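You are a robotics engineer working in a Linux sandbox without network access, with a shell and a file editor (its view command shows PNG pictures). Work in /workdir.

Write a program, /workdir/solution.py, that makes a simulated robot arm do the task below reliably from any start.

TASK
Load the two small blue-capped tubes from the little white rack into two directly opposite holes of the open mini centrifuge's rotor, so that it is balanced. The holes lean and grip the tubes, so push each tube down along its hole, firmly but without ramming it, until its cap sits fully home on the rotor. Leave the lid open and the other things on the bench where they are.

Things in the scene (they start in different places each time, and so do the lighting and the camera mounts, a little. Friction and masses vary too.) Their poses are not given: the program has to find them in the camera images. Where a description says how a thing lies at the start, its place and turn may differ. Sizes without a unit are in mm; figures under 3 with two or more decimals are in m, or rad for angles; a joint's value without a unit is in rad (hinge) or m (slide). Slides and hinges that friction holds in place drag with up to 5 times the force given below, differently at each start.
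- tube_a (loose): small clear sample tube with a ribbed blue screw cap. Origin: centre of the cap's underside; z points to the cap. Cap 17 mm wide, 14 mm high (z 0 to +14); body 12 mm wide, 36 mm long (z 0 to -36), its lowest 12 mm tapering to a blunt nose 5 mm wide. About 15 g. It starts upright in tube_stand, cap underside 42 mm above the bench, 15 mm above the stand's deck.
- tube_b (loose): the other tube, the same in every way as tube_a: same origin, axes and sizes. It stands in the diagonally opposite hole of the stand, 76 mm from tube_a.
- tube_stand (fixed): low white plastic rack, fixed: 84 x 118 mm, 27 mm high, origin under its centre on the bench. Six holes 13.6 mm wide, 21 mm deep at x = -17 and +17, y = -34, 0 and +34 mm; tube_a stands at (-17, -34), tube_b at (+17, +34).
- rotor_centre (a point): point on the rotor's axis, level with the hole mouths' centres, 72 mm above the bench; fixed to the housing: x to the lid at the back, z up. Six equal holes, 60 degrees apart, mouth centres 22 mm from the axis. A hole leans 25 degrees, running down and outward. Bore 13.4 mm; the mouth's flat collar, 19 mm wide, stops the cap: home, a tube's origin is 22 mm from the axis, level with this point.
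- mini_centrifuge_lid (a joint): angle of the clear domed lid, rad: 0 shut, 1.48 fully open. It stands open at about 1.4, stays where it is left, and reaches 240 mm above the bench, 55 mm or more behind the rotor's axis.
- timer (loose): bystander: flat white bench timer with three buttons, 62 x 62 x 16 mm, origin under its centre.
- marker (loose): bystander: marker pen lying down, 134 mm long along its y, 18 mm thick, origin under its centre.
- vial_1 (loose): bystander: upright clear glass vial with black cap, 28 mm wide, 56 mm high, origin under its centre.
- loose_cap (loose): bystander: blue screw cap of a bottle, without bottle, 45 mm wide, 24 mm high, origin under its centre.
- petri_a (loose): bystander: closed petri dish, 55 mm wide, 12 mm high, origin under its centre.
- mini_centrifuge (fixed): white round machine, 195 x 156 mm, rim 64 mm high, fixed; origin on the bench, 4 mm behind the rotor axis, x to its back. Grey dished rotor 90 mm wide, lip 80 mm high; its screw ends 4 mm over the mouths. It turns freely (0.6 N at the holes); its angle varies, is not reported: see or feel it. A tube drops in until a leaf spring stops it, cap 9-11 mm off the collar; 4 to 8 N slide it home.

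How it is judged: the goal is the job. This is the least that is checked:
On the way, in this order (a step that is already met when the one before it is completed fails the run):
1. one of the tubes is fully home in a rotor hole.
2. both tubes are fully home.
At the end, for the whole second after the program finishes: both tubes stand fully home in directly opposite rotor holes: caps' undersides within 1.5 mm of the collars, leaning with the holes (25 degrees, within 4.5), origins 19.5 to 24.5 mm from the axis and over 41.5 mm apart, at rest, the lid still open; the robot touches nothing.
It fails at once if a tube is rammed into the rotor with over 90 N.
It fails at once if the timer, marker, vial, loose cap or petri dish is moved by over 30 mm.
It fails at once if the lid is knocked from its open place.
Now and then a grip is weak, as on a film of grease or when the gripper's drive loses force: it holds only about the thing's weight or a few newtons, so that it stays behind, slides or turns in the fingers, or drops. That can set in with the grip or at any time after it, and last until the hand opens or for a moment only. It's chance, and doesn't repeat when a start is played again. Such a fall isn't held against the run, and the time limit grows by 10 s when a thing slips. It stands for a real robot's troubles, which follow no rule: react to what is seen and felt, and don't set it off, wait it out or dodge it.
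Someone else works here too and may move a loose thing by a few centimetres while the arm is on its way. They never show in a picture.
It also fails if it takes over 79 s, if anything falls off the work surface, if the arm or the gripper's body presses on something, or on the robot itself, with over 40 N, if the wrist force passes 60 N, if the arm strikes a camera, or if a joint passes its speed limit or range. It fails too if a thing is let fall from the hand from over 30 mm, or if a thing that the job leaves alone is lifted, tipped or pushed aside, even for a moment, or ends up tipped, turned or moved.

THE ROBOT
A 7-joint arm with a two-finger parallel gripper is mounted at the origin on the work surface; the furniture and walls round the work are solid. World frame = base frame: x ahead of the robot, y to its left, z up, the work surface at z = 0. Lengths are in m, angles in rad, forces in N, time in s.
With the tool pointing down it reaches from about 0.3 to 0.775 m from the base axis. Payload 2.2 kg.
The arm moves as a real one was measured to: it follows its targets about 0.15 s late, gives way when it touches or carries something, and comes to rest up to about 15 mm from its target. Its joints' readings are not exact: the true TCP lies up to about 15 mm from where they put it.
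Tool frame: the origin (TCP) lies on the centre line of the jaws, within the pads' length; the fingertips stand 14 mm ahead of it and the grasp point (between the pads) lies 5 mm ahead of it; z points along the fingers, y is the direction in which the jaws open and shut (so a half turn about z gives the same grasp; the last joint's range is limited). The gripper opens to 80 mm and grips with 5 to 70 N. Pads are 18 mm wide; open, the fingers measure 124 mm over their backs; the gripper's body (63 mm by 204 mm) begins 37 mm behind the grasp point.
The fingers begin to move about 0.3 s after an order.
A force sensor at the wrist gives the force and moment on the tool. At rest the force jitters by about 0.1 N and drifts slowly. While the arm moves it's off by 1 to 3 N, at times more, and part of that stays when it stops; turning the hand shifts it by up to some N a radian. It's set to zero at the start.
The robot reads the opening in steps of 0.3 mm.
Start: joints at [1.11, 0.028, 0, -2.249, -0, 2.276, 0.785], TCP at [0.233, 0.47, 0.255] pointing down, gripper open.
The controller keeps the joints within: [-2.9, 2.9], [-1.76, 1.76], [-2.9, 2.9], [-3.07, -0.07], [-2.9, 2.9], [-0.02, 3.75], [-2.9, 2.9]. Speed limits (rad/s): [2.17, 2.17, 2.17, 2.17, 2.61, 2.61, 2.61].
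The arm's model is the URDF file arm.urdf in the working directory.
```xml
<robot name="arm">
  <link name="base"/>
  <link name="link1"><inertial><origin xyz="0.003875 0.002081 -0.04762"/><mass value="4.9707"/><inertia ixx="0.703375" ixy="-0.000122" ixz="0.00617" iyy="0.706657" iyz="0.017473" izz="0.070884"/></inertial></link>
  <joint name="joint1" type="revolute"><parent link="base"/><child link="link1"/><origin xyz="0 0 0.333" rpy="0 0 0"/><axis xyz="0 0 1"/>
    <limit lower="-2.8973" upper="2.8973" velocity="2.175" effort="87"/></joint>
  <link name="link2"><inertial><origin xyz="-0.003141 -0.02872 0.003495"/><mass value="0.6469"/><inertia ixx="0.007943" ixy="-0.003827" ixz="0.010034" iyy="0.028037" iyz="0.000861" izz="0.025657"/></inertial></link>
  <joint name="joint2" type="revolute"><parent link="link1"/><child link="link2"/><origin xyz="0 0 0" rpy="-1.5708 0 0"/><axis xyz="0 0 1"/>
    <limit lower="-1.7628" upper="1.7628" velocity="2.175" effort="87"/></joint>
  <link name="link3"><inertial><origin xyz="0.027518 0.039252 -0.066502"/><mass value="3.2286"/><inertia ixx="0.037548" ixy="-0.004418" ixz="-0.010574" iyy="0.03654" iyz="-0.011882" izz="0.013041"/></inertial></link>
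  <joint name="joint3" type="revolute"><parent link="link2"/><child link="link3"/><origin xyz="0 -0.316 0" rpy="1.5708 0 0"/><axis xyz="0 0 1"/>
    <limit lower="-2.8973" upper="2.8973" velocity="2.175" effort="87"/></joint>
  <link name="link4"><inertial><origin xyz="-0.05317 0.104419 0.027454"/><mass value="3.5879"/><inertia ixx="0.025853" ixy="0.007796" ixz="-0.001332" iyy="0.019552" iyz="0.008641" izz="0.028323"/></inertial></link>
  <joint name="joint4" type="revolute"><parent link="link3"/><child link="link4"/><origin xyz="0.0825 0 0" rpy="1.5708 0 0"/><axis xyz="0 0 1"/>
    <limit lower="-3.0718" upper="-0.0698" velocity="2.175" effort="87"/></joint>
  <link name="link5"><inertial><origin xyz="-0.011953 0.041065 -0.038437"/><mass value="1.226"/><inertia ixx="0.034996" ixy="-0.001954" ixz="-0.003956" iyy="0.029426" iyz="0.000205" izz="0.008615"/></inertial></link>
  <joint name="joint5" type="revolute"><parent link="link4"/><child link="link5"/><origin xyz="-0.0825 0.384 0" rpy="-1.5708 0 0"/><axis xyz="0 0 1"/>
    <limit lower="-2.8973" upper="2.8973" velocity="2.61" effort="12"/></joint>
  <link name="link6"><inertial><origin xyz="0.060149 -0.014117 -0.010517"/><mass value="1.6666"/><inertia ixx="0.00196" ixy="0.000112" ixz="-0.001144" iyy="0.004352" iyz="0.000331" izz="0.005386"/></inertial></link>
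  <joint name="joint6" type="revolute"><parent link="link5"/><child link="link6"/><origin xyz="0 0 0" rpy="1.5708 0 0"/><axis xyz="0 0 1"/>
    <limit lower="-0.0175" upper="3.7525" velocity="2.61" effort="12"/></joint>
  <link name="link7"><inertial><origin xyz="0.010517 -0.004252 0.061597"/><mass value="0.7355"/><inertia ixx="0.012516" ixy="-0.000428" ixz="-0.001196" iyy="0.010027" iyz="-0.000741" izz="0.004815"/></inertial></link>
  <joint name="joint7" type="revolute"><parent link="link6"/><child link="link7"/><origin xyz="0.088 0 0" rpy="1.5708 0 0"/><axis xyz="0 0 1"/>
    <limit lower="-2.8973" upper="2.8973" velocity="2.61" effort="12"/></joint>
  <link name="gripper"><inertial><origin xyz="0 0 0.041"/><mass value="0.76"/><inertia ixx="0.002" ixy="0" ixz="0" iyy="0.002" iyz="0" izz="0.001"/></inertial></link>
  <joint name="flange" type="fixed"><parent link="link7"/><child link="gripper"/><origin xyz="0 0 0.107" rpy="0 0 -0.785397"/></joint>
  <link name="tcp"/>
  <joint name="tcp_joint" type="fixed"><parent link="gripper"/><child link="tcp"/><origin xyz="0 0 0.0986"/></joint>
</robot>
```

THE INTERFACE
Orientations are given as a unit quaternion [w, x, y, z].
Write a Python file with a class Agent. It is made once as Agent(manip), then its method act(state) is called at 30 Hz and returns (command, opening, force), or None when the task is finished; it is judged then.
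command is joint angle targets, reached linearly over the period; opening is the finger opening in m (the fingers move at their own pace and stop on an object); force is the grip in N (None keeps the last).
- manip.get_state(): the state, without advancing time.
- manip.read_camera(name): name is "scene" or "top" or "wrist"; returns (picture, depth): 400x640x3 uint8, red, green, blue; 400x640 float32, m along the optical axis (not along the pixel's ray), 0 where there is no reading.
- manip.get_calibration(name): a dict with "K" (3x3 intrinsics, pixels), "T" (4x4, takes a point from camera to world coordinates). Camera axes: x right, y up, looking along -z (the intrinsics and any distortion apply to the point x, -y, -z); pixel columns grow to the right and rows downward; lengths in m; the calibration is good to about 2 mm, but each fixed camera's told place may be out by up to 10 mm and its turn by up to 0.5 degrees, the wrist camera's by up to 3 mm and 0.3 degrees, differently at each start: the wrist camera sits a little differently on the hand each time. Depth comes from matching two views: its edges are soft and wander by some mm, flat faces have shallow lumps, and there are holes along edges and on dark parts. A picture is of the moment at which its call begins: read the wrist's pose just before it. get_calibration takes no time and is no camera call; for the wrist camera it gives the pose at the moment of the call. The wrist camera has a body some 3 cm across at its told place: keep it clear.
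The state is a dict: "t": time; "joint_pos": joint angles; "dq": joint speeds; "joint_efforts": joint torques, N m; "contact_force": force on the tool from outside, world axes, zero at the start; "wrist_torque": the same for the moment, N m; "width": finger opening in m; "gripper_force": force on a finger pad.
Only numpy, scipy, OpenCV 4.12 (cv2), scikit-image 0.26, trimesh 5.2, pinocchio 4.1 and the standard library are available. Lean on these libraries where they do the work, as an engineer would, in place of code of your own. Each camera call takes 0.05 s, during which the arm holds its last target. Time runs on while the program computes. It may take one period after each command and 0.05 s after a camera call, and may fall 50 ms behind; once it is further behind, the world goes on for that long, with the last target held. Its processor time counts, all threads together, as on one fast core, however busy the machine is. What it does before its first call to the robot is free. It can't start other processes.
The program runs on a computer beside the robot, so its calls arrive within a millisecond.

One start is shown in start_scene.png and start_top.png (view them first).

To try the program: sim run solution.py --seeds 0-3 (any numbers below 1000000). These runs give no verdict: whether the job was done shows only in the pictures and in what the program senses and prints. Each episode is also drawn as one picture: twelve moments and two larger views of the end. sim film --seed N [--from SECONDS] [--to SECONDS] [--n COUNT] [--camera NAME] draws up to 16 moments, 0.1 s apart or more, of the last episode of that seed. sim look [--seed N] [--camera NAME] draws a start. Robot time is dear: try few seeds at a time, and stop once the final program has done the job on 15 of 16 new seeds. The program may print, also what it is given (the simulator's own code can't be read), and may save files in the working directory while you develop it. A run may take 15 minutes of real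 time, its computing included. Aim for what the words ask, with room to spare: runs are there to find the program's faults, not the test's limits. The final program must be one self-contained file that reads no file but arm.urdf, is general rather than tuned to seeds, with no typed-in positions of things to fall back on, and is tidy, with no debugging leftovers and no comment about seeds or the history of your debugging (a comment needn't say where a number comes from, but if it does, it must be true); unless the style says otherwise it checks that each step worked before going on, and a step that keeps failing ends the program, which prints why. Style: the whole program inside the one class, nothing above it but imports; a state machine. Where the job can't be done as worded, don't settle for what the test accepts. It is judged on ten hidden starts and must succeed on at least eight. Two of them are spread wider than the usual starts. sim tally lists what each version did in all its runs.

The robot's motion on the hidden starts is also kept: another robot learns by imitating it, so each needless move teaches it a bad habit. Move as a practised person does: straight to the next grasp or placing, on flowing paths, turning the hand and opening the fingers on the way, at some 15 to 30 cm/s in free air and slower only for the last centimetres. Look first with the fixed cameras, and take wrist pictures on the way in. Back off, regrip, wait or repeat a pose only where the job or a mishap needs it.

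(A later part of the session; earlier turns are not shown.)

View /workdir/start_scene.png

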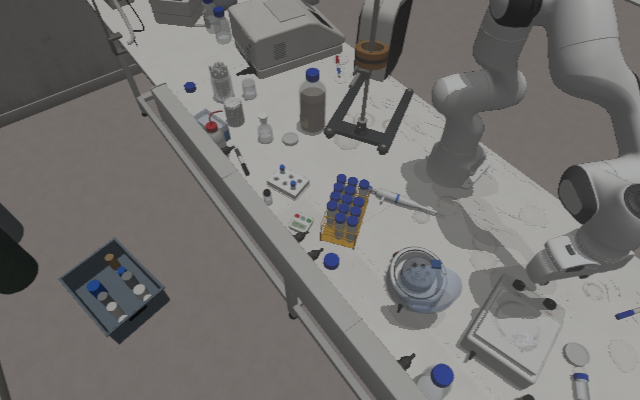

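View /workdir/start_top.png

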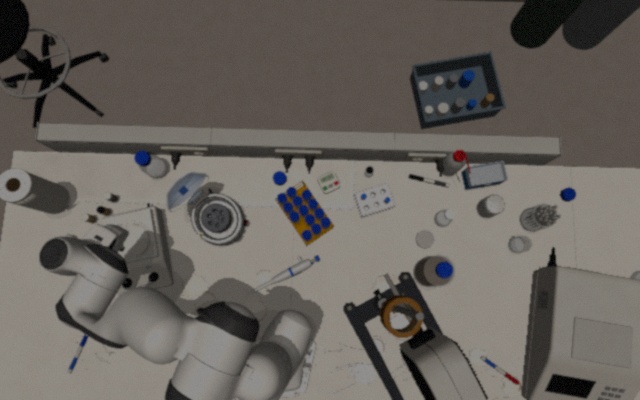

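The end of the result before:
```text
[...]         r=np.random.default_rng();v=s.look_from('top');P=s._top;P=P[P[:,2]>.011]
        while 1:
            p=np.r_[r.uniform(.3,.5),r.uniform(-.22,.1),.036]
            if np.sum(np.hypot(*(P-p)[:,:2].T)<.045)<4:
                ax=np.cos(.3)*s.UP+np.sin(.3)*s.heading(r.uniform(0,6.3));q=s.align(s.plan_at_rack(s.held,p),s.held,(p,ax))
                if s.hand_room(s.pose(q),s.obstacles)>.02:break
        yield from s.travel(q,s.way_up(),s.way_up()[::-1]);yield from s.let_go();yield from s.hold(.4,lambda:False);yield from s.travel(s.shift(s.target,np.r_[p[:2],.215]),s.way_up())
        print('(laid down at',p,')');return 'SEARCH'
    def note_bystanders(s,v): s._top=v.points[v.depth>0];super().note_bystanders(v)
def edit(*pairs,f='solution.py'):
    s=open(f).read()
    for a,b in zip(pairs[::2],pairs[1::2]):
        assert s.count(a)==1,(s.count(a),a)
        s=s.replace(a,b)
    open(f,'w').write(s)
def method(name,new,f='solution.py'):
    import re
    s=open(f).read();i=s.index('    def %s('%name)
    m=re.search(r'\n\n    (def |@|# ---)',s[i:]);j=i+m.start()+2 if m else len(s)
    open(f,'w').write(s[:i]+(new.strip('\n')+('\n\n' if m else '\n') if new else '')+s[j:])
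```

```bash
cd /workdir && cat -n solution.py | sed -n '727,782p;1000,1100p'; cat dev/c.py dev/off.py dev/tq.py; cat data/run_1633949.txt | grep -v find_ | cut -c1-200
```

```bash
cd /workdir && sim film --seed 9 --from 12.9 --to 13.1 --n 1 --camera scene; sim --help; sim tally
```

View /workdir/start_scene.png

```text
   727	            plane = np.linalg.lstsq(design[flat], points[flat, 2], rcond=None)[0]
   728	        return np.array([-plane[1], plane[0], 0]), plane[2]
   729	
   730	    def calibrate_wrist(self):
   731	        """Correct the wrist camera's place on the hand by the faces of the fingers that it sees."""
   732	        q = self.sensed["joint_pos"]
   733	        calibration = self.manip.get_calibration("wrist")
   734	        depth = self.manip.read_camera("wrist")[1]
   735	        self.intrinsics, self.rays = calibration["K"], self.pixel_rays(calibration["K"])
   736	        mount = self.pose(q).actInv(pin.SE3(calibration["T"]))
   737	        fingers = self.cloud(self.rays, depth, mount)[(depth > 0) & (depth < 0.13)]
   738	        pad_side, pad_back, shank_slope = 0.0088, -0.004, 0.6
   739	        shift = np.zeros(3)
   740	        for band in (0.005, 0.003, 0.0015, 0.001):
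   741	            x, y, z = (fingers + shift).T
   742	            inside = np.abs(y) - self.sensed["width"] / 2
   743	            back = (np.abs(z - pad_back) < band) & (np.abs(x) < 0.004) & (np.abs(inside - 0.004) < 0.002)
   744	            side = (np.abs(x - pad_side) < band) & (np.abs(z - 0.002) < 0.004) & (np.abs(inside - 0.0065) < 0.0035)
   745	            shank = (np.abs(x - 0.001) < 0.005) & (np.abs(z + 0.0105) < 0.0035)
   746	            middle = np.mean([np.median((y + shank_slope * sign * z)[shank & (y * sign > 0)]) for sign in (1, -1)])
   747	            shift -= np.nan_to_num([np.median(x[side]) - pad_side, middle, np.median(z[back]) - pad_back])
   748	        self.mount = pin.SE3(mount.rotation, mount.translation + shift)
   749	        self.levelled_at = q
   750	        self.level(q, depth, 0.035)
   751	
   752	    def level(self, q, depth, band):
   753	        """Kalman update of the joint offsets and the camera's turn: the bench is level and at z = 0."""
   754	        tool = self.pose(q)
   755	        points = self.cloud(self.rays[::8, ::8], depth[::8, ::8], tool * self.mount)
   756	        plane = self.bench_plane(points[np.abs(points[..., 2]) < band], tool.translation)
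   757	        if plane is None:
   758	            return
   759	        prior = self.covariance + np.diag([0.001 ** 2 * np.linalg.norm(q - self.levelled_at)] * 7 + [0] * 3)
   760	        effect = np.c_[self.jacobian(q, self.tcp)[2:5], np.vstack([np.zeros(3), tool.rotation[:2]])]
   761	        gain = prior @ effect.T @ np.linalg.inv(effect @ prior @ effect.T + np.diag([0.0002, 0.0015, 0.0015]) ** 2)
   762	        correction = gain @ np.r_[-plane[1], plane[0][:2]]
   763	        self.covariance, self.levelled_at = prior - gain @ effect @ prior, q
   764	        self.joint_offset = self.joint_offset + correction[:7]
   765	        self.mount = pin.SE3(pin.exp3(correction[7:]), np.zeros(3)) * self.mount
   766	
   767	    def look(self):
   768	        """A view from the wrist camera."""
   769	        q = self.manip.get_state()["joint_pos"]
   770	        picture, depth = self.manip.read_camera("wrist")
   771	        self.level(q, depth, 0.01)
   772	        return self.make_view(picture, depth, self.pose(q) * self.mount, self.intrinsics, self.rays)
   773	
   774	    def look_from(self, name):
   775	        """A view from a fixed camera, levelled by the bench."""
   776	        calibration = self.manip.get_calibration(name)
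   777	        picture, depth = self.manip.read_camera(name)
   778	        rays, camera = self.pixel_rays(calibration["K"]), pin.SE3(calibration["T"])
   779	        tilt, height = self.bench_plane(self.cloud(rays[::4, ::4], depth[::4, ::4], camera), camera.translation)
   780	        camera = pin.SE3(pin.exp3(tilt) @ camera.rotation, camera.translation - height * self.UP)
   781	        return self.make_view(picture, depth, camera, calibration["K"], rays)
   782	
  1000	        axes = np.array([self.slanted_grip(slant)[1] for slant in np.radians(np.arange(-30, 90, 2))])
  1001	        place = self.trace_tube(view, cap, axes @ tool.rotation.T)
  1002	        if place is not None:
  1003	            origin, axis = tool.actInv(place[0]), place[1] @ tool.rotation
  1004	            if np.linalg.norm(origin - self.held[0]) > 0.0022 or axis @ self.held[1] < np.cos(np.radians(4.5)):
  1005	                self.held = origin, axis
  1006	        return True
  1007	
  1008	    def seat_gap(self, view, hole):
  1009	        """How far off its collar the cap of the tube in this hole is, or None if there is no tube."""
  1010	        mouth, axis = hole
  1011	        for cap in view.caps:
  1012	            height = (cap.centre - mouth) @ axis
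  1013	            if 0 < height < 0.026 and np.linalg.norm(cap.centre - mouth - height * axis) < 0.008:
  1014	                return (self.fit_tube(view, cap, axis)[0] - mouth) @ axis
  1015	        return None
  1016	
  1017	    def find_strays(self, view, near):
  1018	        """Caps round a point that were not there at the start and are not the loaded one, nearest first."""
  1019	        known = np.vstack([self.other_blues] + [self.hole(self.hole_angle)[0]] * self.loaded)
  1020	        strays = [cap for cap in view.caps if -0.025 < cap.centre[2] < 0.16 and np.hypot(*(cap.centre - near)[:2]) < 0.35
  1021	                  and np.linalg.norm(known - cap.centre, axis=1).min(initial=1) > 0.025]
  1022	        return sorted(strays, key=lambda cap: np.linalg.norm(cap.centre - near))
  1023	
  1024	    def find_lying(self, view, near):
  1025	        """The place of the stray tube nearest a point, or None."""
  1026	        axes = np.vstack([np.cos(rise) * self.heading(np.radians(np.arange(0, 360, 5))) + np.sin(rise) * self.UP
  1027	                          for rise in np.radians(np.arange(-24, 91, 6))])
  1028	        strays = self.find_strays(view, near)
  1029	        return self.trace_tube(view, strays[0], axes) if strays else None
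import pickle,glob,cv2,numpy as np
np.set_printoptions(precision=4,suppress=True,linewidth=160)
def cloud(z,c,T=None):
    K=c['K'];T=c['T'] if T is None else T
    v,u=np.mgrid[:400,:640]
    return np.stack([(u-K[0,2])/K[0,0]*z,-(v-K[1,2])/K[1,1]*z,-z],-1)@T[:3,:3].T+T[:3,3]
def grid(L,n):
    L=list(L)
    while len(L)%n: L.append(np.zeros_like(L[0]))
    return np.vstack([np.hstack(L[i:i+n]) for i in range(0,len(L),n)])
def cm(h,a,b): return cv2.applyColorMap(np.clip((np.nan_to_num(h,nan=a)-a)/(b-a)*255,0,255).astype('u1'),cv2.COLORMAP_TURBO)
import sys;sys.path.insert(0,'.')
from c import *
from solution import Agent
import time,pinocchio as pin
class M:
    def __init__(s,d): s.d=d
    def get_state(s): return s.d['state']
    def get_calibration(s,n): return s.d[n][2]
    def read_camera(s,n): return s.d[n][:2]
if __name__=='__main__':
  for f in sorted(glob.glob('data/start*')):
    d=pickle.load(open(f,'rb'));a=Agent(M(d));t=time.process_time();a.act(d['state']);t1=time.process_time();a.act(d['state']);t2=time.process_time()
    print(f[11:18],round(t1-t,3),round(t2-t1,3),a.rotor,np.degrees(a.lid_angle).round(),a.tubes,len(a.obstacles),'\n  pick',a.goal.round(2))
    for psi in(-30,-15,0,15):
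        t=time.process_time();a.hole_angle=a.lid_angle+np.radians(psi);a.choose_holes()
        print('   ',psi,np.degrees(a.hole_angle-a.lid_angle).round(),*[q.round(2) for q in a.postures],[round(a.plan_insertion(a.nominal_grip(a.GRIP_TILTS[k]),a.hole_angle+np.pi*k,-2.5 if a.postures[0][6]<0 else 2.7)[0],2) for k in(0,1)],round(time.process_time()-t,3))
import sys;sys.path.insert(0,'.')
from c import *
from solution import Agent
import pinocchio as pin
a=Agent(None)
d=pickle.load(open('data/run_%s.pkl'%sys.argv[1],'rb'));t0,t1=map(float,sys.argv[2:4])
T=[l['due'] for l in d['log']];Q=np.array([l['q'] for l in d['log']])
for l in d['log'][::4]:
    st=l['st']
    if t0<st['t']<t1: print('%.2f'%st['t'],(st['joint_efforts']-pin.rnea(a.model,a.data,st['joint_pos'],st['dq'],np.zeros(7))).round(1),((st['joint_pos']-[np.interp(st['t']-.075,T,Q[:,j]) for j in range(7)])*1e3).round())
0.13    plan_loading 76ms (np.float64(0.8084743142511736), (array([ 0.1569,  0.1362,  0.2931, -2.5759,  0.0642,  2.8916, -2.7973]), array([ 0.4277,  0.1609,  0.0337, -2.4726, -0.0038,  2.6892, -2.7153
0.13 REACH w 80.6 gf 0 [ 1.11  0.03  0.   -2.25  0.    2.28  0.79]
0.13    plan_at_rack 256ms [-0.7993  0.6319  0.2128 -1.9896  0.1833  2.8019 -0.2444]
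1.30    plan_loading 100ms (np.float64(0.25826431144752926), (array([ 0.5826,  0.1119, -0.1441, -2.5955, -0.3848,  2.8803, -2.1227]), array([ 0.3606,  0.1415,  0.0768, -2.4999,  0.2638,  2.6875, -2.71
4.75 GRASP w 38.0 gf 0 [-0.82  0.62  0.22 -2.01  0.19  2.81 -0.27]
5.42 CARRY w 14.1 gf 50 [-0.82  0.62  0.22 -2.01  0.19  2.81 -0.27]
5.42    plan_at_rack 108ms [-0.4283  0.203   0.6193 -2.7652  0.4142  2.8405 -1.5215]
5.42    plan_at_rack 184ms [ 0.8697  0.2936 -0.5865 -2.8624 -0.0523  3.3431  1.4694]
5.42    plan_at_rack 52ms [-0.7352  0.4236  0.2802 -2.3211  0.2613  2.6486 -1.3626]
10.39 SEARCH w 38.0 gf 0 [-0.74  0.21  0.25 -2.08  0.23  1.92 -1.3 ]
10.39 REACH w 38.0 gf 0 [-0.74  0.21  0.25 -2.08  0.23  1.92 -1.3 ]
10.39    plan_at_rack 128ms [-0.8997  0.6661  0.198  -1.9185  0.1728  2.7633 -0.2317]
12.71 GRASP w 38.0 gf 0 [-0.9   0.64  0.19 -1.94  0.18  2.76 -0.24]
13.54 SEARCH w 0.3 gf 5 [-0.9   0.64  0.19 -1.94  0.18  2.77 -0.24]
14.24 REACH w 35.3 gf 0 [-0.9   0.64  0.19 -1.95  0.18  2.77 -0.24]
14.24    plan_at_rack 56ms [-0.909   0.6491  0.2032 -1.9524  0.1773  2.7795 -0.2377]
15.28 GRASP w 38.0 gf 0 [-0.91  0.63  0.2  -1.96  0.18  2.77 -0.24]
16.11 SEARCH w 0.3 gf 5 [-0.91  0.63  0.2  -1.96  0.18  2.79 -0.24]
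16.81 REACH w 35.3 gf 1 [-0.91  0.63  0.2  -1.96  0.18  2.78 -0.24]
16.81    plan_at_rack 60ms [-0.913   0.666   0.1968 -1.9188  0.1723  2.7633 -0.2317]
17.81 SEARCH w 38.0 gf 0 [-0.91  0.63  0.19 -1.94  0.18  2.74 -0.23]
17.81 REACH w 38.0 gf 0 [-0.91  0.63  0.19 -1.94  0.18  2.74 -0.23]
17.81    plan_at_rack 52ms [-0.915   0.6694  0.1955 -1.912   0.1714  2.7599 -0.2305]
18.84 GRASP w 38.0 gf 0 [-0.91  0.63  0.19 -1.94  0.18  2.74 -0.23]
19.68 SEARCH w 0.3 gf 0 [-0.91  0.63  0.19 -1.94  0.18  2.75 -0.23]
20.38 REACH w 35.3 gf 0 [-0.91  0.63  0.19 -1.94  0.18  2.75 -0.23]
20.38    plan_at_rack 60ms [-0.9147  0.6696  0.1954 -1.9119  0.1713  2.7598 -0.2305]
21.44 GRASP w 38.0 gf 0 [-0.91  0.63  0.19 -1.94  0.17  2.74 -0.23]
```

```text
picture: /workdir/pics/part_2_9.png
usage: sim [-h] {run,look,film,tally} ...

positional arguments:
  {run,look,film,tally}

options:
  -h, --help            show this help message and exit
version 1, dev/probe0.py: 8 runs, on seeds 0-7; peak wrist force 0 N, highest fall 0 mm, largest shift of a thing to be left alone 0 mm
version 2, dev/r.py: 2 runs, on seeds 0-1; peak wrist force 2 N, highest fall 0 mm, largest shift of a thing to be left alone 0 mm
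version 3, dev/r.py: 2 runs, on seeds 0-1; peak wrist force 25 N, highest fall 0 mm, largest shift of a thing to be left alone 0 mm
version 4, dev/r.py: 4 runs, on seeds 2-5; peak wrist force 89 N, highest fall 0 mm, largest shift of a thing to be left alone 0 mm
version 5, dev/r.py: 4 runs, on seeds 2,4-6; peak wrist force 23 N, highest fall 0 mm, largest shift of a thing to be left alone 0 mm
version 6, dev/r.py: 2 runs, on seeds 7-8; peak wrist force 23 N, highest fall 0 mm, largest shift of a thing to be left alone 0 mm
version 7, dev/r.py: 2 runs, on seeds 9-10; peak wrist force 23 N, highest fall 12 mm, largest shift of a thing to be left alone 0 mm
The program as it stands hasn't run.
```

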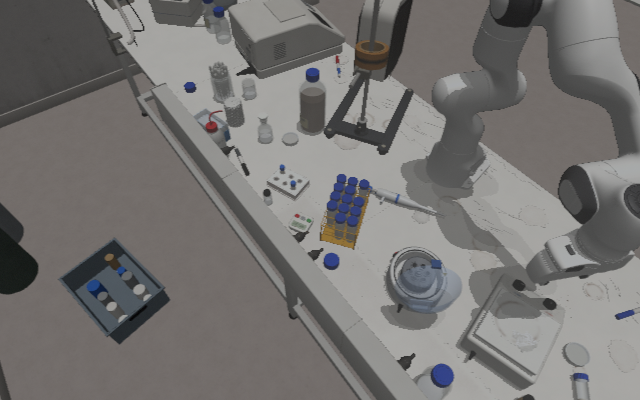

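View /workdir/pics/part_2_9.png

```bash
cd /workdir && cat > dev/rod.py <<'E'
import sys;sys.path.insert(0,'.')
from c import *
from off import M
from solution import Agent
import pinocchio as pin
for f in sorted(glob.glob('data/start*')):
    d=pickle.load(open(f,'rb'));a=Agent(M(d));a.act(d['state']);a.act(d['state'])
    O=a.obstacles;T=O[(O[:,2]>.42)&(O[:,1]<0)&(O[:,0]>0)]
    print(f,len(T),T[T[:,2]>.5][:12].round(3).tolist())
    for cam in('top','scene'):
        P=a.look_from(cam).points.reshape(-1,3);P=P[(np.hypot(P[:,0]-.14,P[:,1]+.3)<.1)]
        print('   ',cam,[(z,int(np.sum(abs(P[:,2]-z)<.025)),np.median(P[abs(P[:,2]-z)<.025,:2],0).round(3).tolist()) for z in(.45,.5,.55,.6,.65,.7,.75) if np.sum(abs(P[:,2]-z)<.025)])
    ph=O[(O[:,2]>.15)&(O[:,1]>-.15)&(O[:,0]<.35)&(O[:,0]>-.3)]
    print('   phantom',len(ph),ph[:10].round(2).tolist())
q=np.array([-0.91,0.63,0.19,-1.94,0.18,2.74,-0.23]);a.joint_offset*=0
pin.forwardKinematics(a.model,a.data,q)
for n in range(1,8):print(n,a.data.oMi[n].translation,a.data.oMi[n].rotation[:,2])
rod=np.c_[np.full(10,.14),np.full(10,-.3),np.linspace(.3,.75,10)];print(np.c_[rod,a.arm_room(q,rod)])
E
PYTHONPATH=dev python dev/rod.py; PYTHONPATH=dev python dev/tq.py 1633949 3.5 6.5
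```

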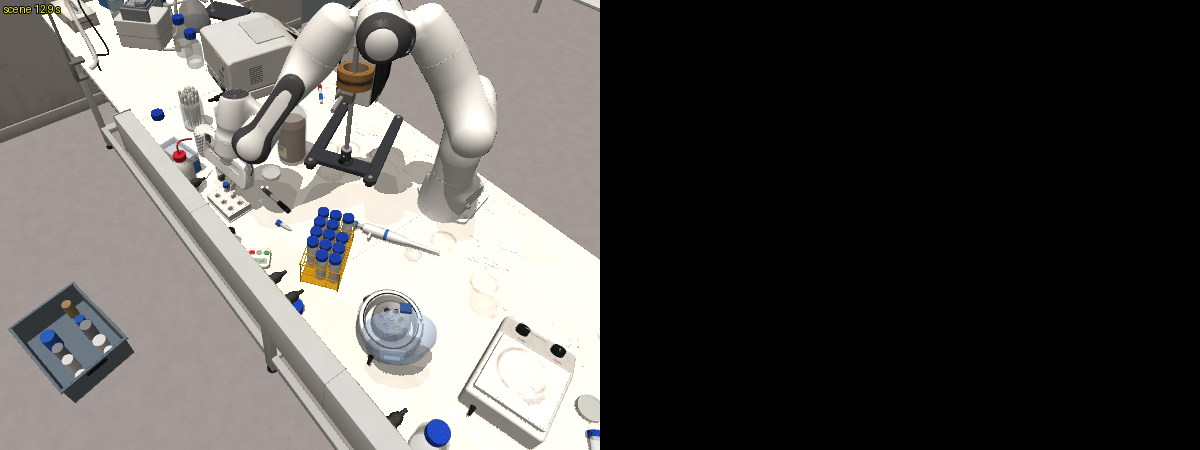

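```text
Traceback (most recent call last):
  File "/workdir/dev/rod.py", line 2, in <module>
    from c import *
  File "/workdir/dev/c.py", line 1, in <module>
    import pickle,glob,cv2,numpy as np
ModuleNotFoundError: No module named 'cv2'
Traceback (most recent call last):
  File "/workdir/dev/tq.py", line 2, in <module>
    from c import *
  File "/workdir/dev/c.py", line 1, in <module>
    import pickle,glob,cv2,numpy as np
ModuleNotFoundError: No module named 'cv2'
```

```bash
cd /workdir && echo $PYTHONPATH; python dev/rod.py; python dev/tq.py 1633949 3.5 6.5
```

```text
data/start_1632612.pkl 53 [[0.11999999731779099, -0.31200000643730164, 0.515999972820282], [0.11999999731779099, -0.31200000643730164, 0.5400000214576721], [0.11999999731779099, -0.30000001192092896, 0.515999972820282], [0.13199999928474426, -0.3240000009536743, 0.5040000081062317], [0.13199999928474426, -0.3240000009536743, 0.5400000214576721], [0.13199999928474426, -0.31200000643730164, 0.5040000081062317], [0.13199999928474426, -0.31200000643730164, 0.527999997138977], [0.13199999928474426, -0.31200000643730164, 0.5400000214576721], [0.13199999928474426, -0.31200000643730164, 0.5519999861717224], [0.13199999928474426, -0.31200000643730164, 0.5759999752044678], [0.13199999928474426, -0.31200000643730164, 0.5879999995231628], [0.13199999928474426, -0.31200000643730164, 0.6000000238418579]]
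    top [(0.45, 13, [0.12800000607967377, -0.3160000145435333]), (0.5, 21, [0.1340000033378601, -0.30399999022483826]), (0.55, 28, [0.13300000131130219, -0.3009999990463257]), (0.6, 26, [0.13300000131130219, -0.296999990940094]), (0.65, 14, [0.13099999725818634, -0.29600000381469727])]
    scene [(0.45, 93, [0.13199999928474426, -0.3050000071525574]), (0.5, 15, [0.13500000536441803, -0.3019999861717224])]
   phantom 18 [[-0.009999999776482582, 0.25999999046325684, 0.2800000011920929], [-0.0, 0.25, 0.3400000035762787], [-0.0, 0.25999999046325684, 0.30000001192092896], [0.009999999776482582, 0.2199999988079071, 0.4399999976158142], [0.009999999776482582, 0.23000000417232513, 0.4099999964237213], [0.07999999821186066, 0.6100000143051147, 0.20000000298023224], [0.07999999821186066, 0.6399999856948853, 0.1599999964237213], [0.10000000149011612, 0.5600000023841858, 0.30000001192092896], [0.10000000149011612, 0.5899999737739563, 0.25], [0.10000000149011612, 0.6000000238418579, 0.23000000417232513]]
data/start_1692725.pkl 34 [[0.11999999731779099, -0.30000001192092896, 0.5879999995231628], [0.13199999928474426, -0.30000001192092896, 0.5759999752044678], [0.13199999928474426, -0.30000001192092896, 0.6000000238418579], [0.13199999928474426, -0.30000001192092896, 0.6240000128746033], [0.13199999928474426, -0.2879999876022339, 0.5759999752044678], [0.13199999928474426, -0.2879999876022339, 0.5879999995231628], [0.13199999928474426, -0.2879999876022339, 0.6000000238418579], [0.13199999928474426, -0.2879999876022339, 0.6119999885559082], [0.13199999928474426, -0.2879999876022339, 0.6240000128746033], [0.13199999928474426, -0.2879999876022339, 0.6359999775886536]]
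    top [(0.45, 14, [0.13600000739097595, -0.289000004529953]), (0.6, 18, [0.12999999523162842, -0.2930000126361847]), (0.65, 4, [0.1289999932050705, -0.2930000126361847])]
    scene [(0.45, 64, [0.13300000131130219, -0.3050000071525574]), (0.5, 29, [0.13300000131130219, -0.30399999022483826])]
   phantom 110 [[-0.05000000074505806, 0.30000001192092896, 0.18000000715255737], [-0.05000000074505806, 0.30000001192092896, 0.20000000298023224], [-0.05000000074505806, 0.3100000023841858, 0.1599999964237213], [-0.03999999910593033, 0.2800000011920929, 0.2800000011920929], [-0.03999999910593033, 0.28999999165534973, 0.20000000298023224], [-0.03999999910593033, 0.28999999165534973, 0.23999999463558197], [-0.03999999910593033, 0.30000001192092896, 0.20000000298023224], [-0.03999999910593033, 0.3100000023841858, 0.17000000178813934], [-0.03999999910593033, 0.3100000023841858, 0.18000000715255737], [-0.03999999910593033, 0.36000001430511475, 0.20000000298023224]]
data/start_1743535.pkl 87 [[0.13199999928474426, -0.30000001192092896, 0.5040000081062317], [0.13199999928474426, -0.30000001192092896, 0.515999972820282], [0.13199999928474426, -0.30000001192092896, 0.527999997138977], [0.13199999928474426, -0.30000001192092896, 0.5400000214576721], [0.13199999928474426, -0.30000001192092896, 0.5519999861717224], [0.13199999928474426, -0.30000001192092896, 0.5640000104904175], [0.13199999928474426, -0.30000001192092896, 0.5759999752044678], [0.13199999928474426, -0.30000001192092896, 0.5879999995231628], [0.13199999928474426, -0.30000001192092896, 0.6000000238418579], [0.13199999928474426, -0.30000001192092896, 0.6119999885559082], [0.13199999928474426, -0.30000001192092896, 0.6240000128746033], [0.13199999928474426, -0.30000001192092896, 0.6359999775886536]]
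    top [(0.45, 34, [0.14100000262260437, -0.2980000078678131]), (0.5, 33, [0.13899999856948853, -0.2980000078678131]), (0.55, 27, [0.13699999451637268, -0.2939999997615814]), (0.6, 29, [0.13600000739097595, -0.29600000381469727]), (0.65, 12, [0.13500000536441803, -0.2980000078678131])]
    scene [(0.45, 41, [0.11100000143051147, -0.3050000071525574]), (0.5, 17, [0.1120000034570694, -0.30000001192092896])]
   phantom 91 [[-0.03999999910593033, 0.2800000011920929, 0.1899999976158142], [-0.03999999910593033, 0.2800000011920929, 0.20000000298023224], [-0.019999999552965164, 0.25, 0.25999999046325684], [-0.019999999552965164, 0.25, 0.2800000011920929], [-0.019999999552965164, 0.2800000011920929, 0.20000000298023224], [-0.019999999552965164, 0.2800000011920929, 0.23000000417232513], [-0.009999999776482582, 0.23000000417232513, 0.4000000059604645], [-0.009999999776482582, 0.23999999463558197, 0.3100000023841858], [-0.009999999776482582, 0.23999999463558197, 0.3499999940395355], [-0.009999999776482582, 0.25, 0.2800000011920929]]
data/start_1845751.pkl 45 [[0.11999999731779099, -0.30000001192092896, 0.6240000128746033], [0.11999999731779099, -0.30000001192092896, 0.6359999775886536], [0.11999999731779099, -0.2879999876022339, 0.5519999861717224], [0.11999999731779099, -0.2879999876022339, 0.5640000104904175], [0.11999999731779099, -0.2879999876022339, 0.6240000128746033], [0.11999999731779099, -0.2879999876022339, 0.6359999775886536], [0.13199999928474426, -0.30000001192092896, 0.5400000214576721], [0.13199999928474426, -0.30000001192092896, 0.5519999861717224], [0.13199999928474426, -0.30000001192092896, 0.6119999885559082], [0.13199999928474426, -0.30000001192092896, 0.6359999775886536], [0.13199999928474426, -0.30000001192092896, 0.6480000019073486], [0.13199999928474426, -0.2879999876022339, 0.5640000104904175]]
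    top [(0.45, 8, [0.125, -0.2879999876022339]), (0.5, 4, [0.12600000202655792, -0.289000004529953]), (0.55, 6, [0.13099999725818634, -0.2919999957084656]), (0.6, 16, [0.12999999523162842, -0.28999999165534973]), (0.65, 14, [0.12600000202655792, -0.2939999997615814])]
    scene [(0.45, 52, [0.13300000131130219, -0.30300000309944153])]
   phantom 105 [[-0.07000000029802322, 0.30000001192092896, 0.1599999964237213], [-0.05999999865889549, 0.28999999165534973, 0.17000000178813934], [-0.05999999865889549, 0.28999999165534973, 0.20000000298023224], [-0.05999999865889549, 0.30000001192092896, 0.1599999964237213], [-0.05000000074505806, 0.25, 0.30000001192092896], [-0.05000000074505806, 0.25999999046325684, 0.25], [-0.05000000074505806, 0.30000001192092896, 0.1599999964237213], [-0.05000000074505806, 0.30000001192092896, 0.1899999976158142], [-0.05000000074505806, 0.3700000047683716, 0.18000000715255737], [-0.03999999910593033, 0.23999999463558197, 0.36000001430511475]]
data/start_1848894.pkl 55 [[0.11999999731779099, -0.335999995470047, 0.515999972820282], [0.11999999731779099, -0.335999995470047, 0.527999997138977], [0.11999999731779099, -0.3240000009536743, 0.5400000214576721], [0.11999999731779099, -0.3240000009536743, 0.5759999752044678], [0.11999999731779099, -0.31200000643730164, 0.5759999752044678], [0.11999999731779099, -0.31200000643730164, 0.6000000238418579], [0.11999999731779099, -0.31200000643730164, 0.6119999885559082], [0.11999999731779099, -0.31200000643730164, 0.6240000128746033], [0.11999999731779099, -0.30000001192092896, 0.5400000214576721], [0.11999999731779099, -0.30000001192092896, 0.5519999861717224], [0.11999999731779099, -0.30000001192092896, 0.5640000104904175], [0.11999999731779099, -0.30000001192092896, 0.5759999752044678]]
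    top [(0.45, 4, [0.12700000405311584, -0.32100000977516174]), (0.5, 3, [0.12399999797344208, -0.3330000042915344]), (0.55, 19, [0.12600000202655792, -0.2980000078678131]), (0.6, 38, [0.12600000202655792, -0.2980000078678131]), (0.65, 26, [0.12399999797344208, -0.2980000078678131])]
    scene [(0.45, 57, [0.10599999874830246, -0.3059999942779541]), (0.5, 32, [0.11100000143051147, -0.30799999833106995])]
   phantom 129 [[-0.07000000029802322, 0.25999999046325684, 0.25], [-0.05999999865889549, 0.23999999463558197, 0.3199999928474426], [-0.05999999865889549, 0.25, 0.28999999165534973], [-0.05000000074505806, 0.23000000417232513, 0.3499999940395355], [-0.05000000074505806, 0.23000000417232513, 0.36000001430511475], [-0.03999999910593033, 0.20000000298023224, 0.46000000834465027], [-0.03999999910593033, 0.2199999988079071, 0.4000000059604645], [-0.03999999910593033, 0.2199999988079071, 0.41999998688697815], [-0.03999999910593033, 0.3799999952316284, 0.20000000298023224], [-0.03999999910593033, 0.4000000059604645, 0.1599999964237213]]
data/start_1875854.pkl 31 [[0.11999999731779099, -0.30000001192092896, 0.6000000238418579], [0.11999999731779099, -0.30000001192092896, 0.6119999885559082], [0.11999999731779099, -0.30000001192092896, 0.6240000128746033], [0.11999999731779099, -0.30000001192092896, 0.6359999775886536], [0.11999999731779099, -0.2879999876022339, 0.5040000081062317], [0.11999999731779099, -0.2879999876022339, 0.515999972820282], [0.11999999731779099, -0.2879999876022339, 0.5400000214576721], [0.11999999731779099, -0.2879999876022339, 0.5519999861717224], [0.11999999731779099, -0.2879999876022339, 0.6240000128746033], [0.11999999731779099, -0.2879999876022339, 0.6359999775886536], [0.13199999928474426, -0.2879999876022339, 0.5040000081062317], [0.13199999928474426, -0.2879999876022339, 0.515999972820282]]
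    top [(0.45, 5, [0.12600000202655792, -0.28700000047683716]), (0.5, 8, [0.125, -0.28600001335144043]), (0.55, 11, [0.12800000607967377, -0.28700000047683716]), (0.6, 7, [0.12200000137090683, -0.29499998688697815]), (0.65, 7, [0.125, -0.2930000126361847])]
    scene [(0.45, 29, [0.1080000028014183, -0.32600000500679016]), (0.5, 21, [0.11400000005960464, -0.3160000145435333])]
   phantom 44 [[-0.05000000074505806, 0.3400000035762787, 0.2199999988079071], [-0.05000000074505806, 0.3400000035762787, 0.23999999463558197], [-0.05000000074505806, 0.36000001430511475, 0.18000000715255737], [-0.05000000074505806, 0.36000001430511475, 0.1899999976158142], [-0.03999999910593033, 0.3199999928474426, 0.25], [-0.03999999910593033, 0.3199999928474426, 0.28999999165534973], [-0.03999999910593033, 0.3400000035762787, 0.25], [-0.019999999552965164, 0.30000001192092896, 0.3400000035762787], [-0.019999999552965164, 0.3100000023841858, 0.3400000035762787], [-0.009999999776482582, 0.2800000011920929, 0.3799999952316284]]
data/start_1891384.pkl 46 [[0.13199999928474426, -0.30000001192092896, 0.5040000081062317], [0.13199999928474426, -0.30000001192092896, 0.527999997138977], [0.13199999928474426, -0.30000001192092896, 0.5519999861717224], [0.13199999928474426, -0.30000001192092896, 0.5759999752044678], [0.13199999928474426, -0.30000001192092896, 0.6000000238418579], [0.13199999928474426, -0.30000001192092896, 0.6119999885559082], [0.13199999928474426, -0.30000001192092896, 0.6240000128746033], [0.13199999928474426, -0.30000001192092896, 0.6359999775886536], [0.13199999928474426, -0.30000001192092896, 0.6480000019073486], [0.13199999928474426, -0.2879999876022339, 0.5519999861717224], [0.13199999928474426, -0.2879999876022339, 0.5640000104904175], [0.13199999928474426, -0.2879999876022339, 0.5759999752044678]]
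    top [(0.45, 11, [0.1420000046491623, -0.2919999957084656]), (0.5, 11, [0.14000000059604645, -0.29499998688697815]), (0.55, 11, [0.1379999965429306, -0.29499998688697815]), (0.6, 21, [0.13600000739097595, -0.29600000381469727]), (0.65, 11, [0.1340000033378601, -0.29600000381469727])]
    scene [(0.45, 76, [0.12099999934434891, -0.30300000309944153]), (0.5, 31, [0.12300000339746475, -0.29499998688697815])]
   phantom 111 [[-0.10000000149011612, 0.3100000023841858, 0.17000000178813934], [-0.07999999821186066, 0.30000001192092896, 0.2199999988079071], [-0.07000000029802322, 0.2800000011920929, 0.2800000011920929], [-0.05999999865889549, 0.25, 0.3400000035762787], [-0.05000000074505806, 0.23000000417232513, 0.4300000071525574], [-0.05000000074505806, 0.23999999463558197, 0.3799999952316284], [-0.05000000074505806, 0.3199999928474426, 0.18000000715255737], [-0.05000000074505806, 0.3400000035762787, 0.17000000178813934], [-0.05000000074505806, 0.3499999940395355, 0.17000000178813934], [-0.03999999910593033, 0.2199999988079071, 0.47999998927116394]]
data/start_1897459.pkl 26 [[0.13199999928474426, -0.30000001192092896, 0.527999997138977], [0.13199999928474426, -0.30000001192092896, 0.5400000214576721], [0.13199999928474426, -0.30000001192092896, 0.5519999861717224], [0.13199999928474426, -0.30000001192092896, 0.6359999775886536], [0.13199999928474426, -0.2879999876022339, 0.6119999885559082], [0.13199999928474426, -0.2879999876022339, 0.6240000128746033], [0.13199999928474426, -0.2879999876022339, 0.6359999775886536]]
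    top [(0.45, 5, [0.14000000059604645, -0.29499998688697815]), (0.55, 3, [0.13099999725818634, -0.2980000078678131]), (0.6, 1, [0.1340000033378601, -0.2919999957084656]), (0.65, 6, [0.1340000033378601, -0.2919999957084656])]
    scene [(0.45, 52, [0.11699999868869781, -0.3009999990463257]), (0.5, 28, [0.11800000071525574, -0.3009999990463257])]
   phantom 90 [[-0.03999999910593033, 0.30000001192092896, 0.1599999964237213], [-0.019999999552965164, 0.2800000011920929, 0.25], [-0.019999999552965164, 0.28999999165534973, 0.20000000298023224], [-0.009999999776482582, 0.25999999046325684, 0.2800000011920929], [0.0, 0.23999999463558197, 0.3700000047683716], [-0.0, 0.25, 0.3199999928474426], [0.0, 0.41999998688697815, 0.20000000298023224], [0.0, 0.41999998688697815, 0.23000000417232513], [-0.0, 0.4300000071525574, 0.17000000178813934], [0.009999999776482582, 0.23000000417232513, 0.4099999964237213]]
1 [0.    0.    0.333] [0. 0. 1.]
2 [0.    0.    0.333] [ 0.7895  0.6137 -0.    ]
3 [ 0.1143 -0.147   0.5883] [ 0.3616 -0.4651  0.808 ]
4 [ 0.1667 -0.1891  0.5406] [-0.6816 -0.7232 -0.1113]
5 [ 0.3912 -0.3585  0.2664] [ 0.4628 -0.3083 -0.8312]
6 [ 0.3912 -0.3585  0.2664] [-0.7721 -0.6008 -0.207 ]
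7 [ 0.4424 -0.4288  0.2796] [ 0.2557  0.0045 -0.9668]
[[ 0.14   -0.3     0.3     0.1052]
 [ 0.14   -0.3     0.35    0.078 ]
 [ 0.14   -0.3     0.4     0.0553]
 [ 0.14   -0.3     0.45    0.0398]
 [ 0.14   -0.3     0.5     0.0347]
 [ 0.14   -0.3     0.55    0.0415]
 [ 0.14   -0.3     0.6     0.0586]
 [ 0.14   -0.3     0.65    0.0863]
 [ 0.14   -0.3     0.7     0.1188]
 [ 0.14   -0.3     0.75    0.1541]]
3.55 [ 0.2  0.5  1.8  1.2  0.8 -1.1 -0.5] [ 0. -0. -0. -1. -0.  5. -0.]
3.73 [ 2.1  0.1  3.3 -0.3  0.7  0.5 -0.5] [-3.  2. -0.  6. -1. -3. -2.]
3.92 [ 0.9  0.9  1.9  0.   0.7  0.7 -0.5] [-1.  2. -0. -3. -3.  1.  1.]
4.05 [ 0.1 -5.9  0.7  4.5  0.8  1.2 -0.2] [-1.  6.  3. -6. -3. 11.  2.]
4.23 [-3.8 -2.  -1.4 -0.2  1.   0.9 -0.7] [ 5.  4.  0.  8. -4. -1.  9.]
4.42 [ 0.3 -0.3  2.  -0.3  0.6  0.8 -0.5] [ 0. -1. -3.  2.  2. -7. -3.]
4.55 [ 1.  -1.1  2.3  1.1 -0.   0.9  0.1] [-4.  0. -1.  0.  1. -3. -4.]
4.68 [ 0.3 -1.9  0.7  1.9  0.1  0.9  0.2] [-3.  0.  3. -2.  0.  1. -3.]
4.82 [ 0.1 -1.9 -0.1  1.3  0.1 -0.2  0.2] [-2. -1.  3. -2.  0.  1. -2.]
4.95 [ 0.  -1.1 -0.3  1.   0.2 -0.3  0.2] [-2. -1.  3. -1.  0.  1. -2.]
5.08 [-0.  -1.  -0.4  0.8  0.2 -0.3  0.2] [-2. -1.  3. -1.  0.  1. -2.]
5.22 [ 0.  -0.9 -0.4  0.7  0.2 -0.3  0.2] [-2. -1.  3. -1.  0.  1. -2.]
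5.35 [ 0.1 -0.9 -0.4  0.7  0.2 -0.3  0.3] [-2. -1.  3. -1.  0.  1. -2.]
5.66 [ 0.1 -0.8 -0.4  0.7  0.2 -0.4  0.3] [-2. -0.  3. -1.  0.  1. -2.]
5.79 [ 0.2 -5.1 -0.2  0.9  0.1 -0.9  0.3] [-2.  3.  3.  0.  0.  4. -2.]
5.92 [ 0.  -8.1  0.   1.5  0.1 -0.6  0.3] [-2. 11.  3.  6.  0.  7. -2.]
6.06 [-0.4 -6.7 -0.2  0.7  0.2 -0.9  0.3] [-1. 12.  2. 12.  0.  4. -2.]
6.19 [-0.9 -2.9 -0.5 -0.4  0.2 -1.   0.2] [ 0.  5.  1. 11.  0. -4. -2.]
6.33 [-1.1  0.2  0.2  1.   0.8 -1.2 -0.6] [ 1. -4. -1.  2. -1. -5.  8.]
6.46 [ 0.9  0.6  1.9 -1.3  0.8 -1.1 -0.4] [ 0. -4. -3. -0. -1. -8. -0.]
```

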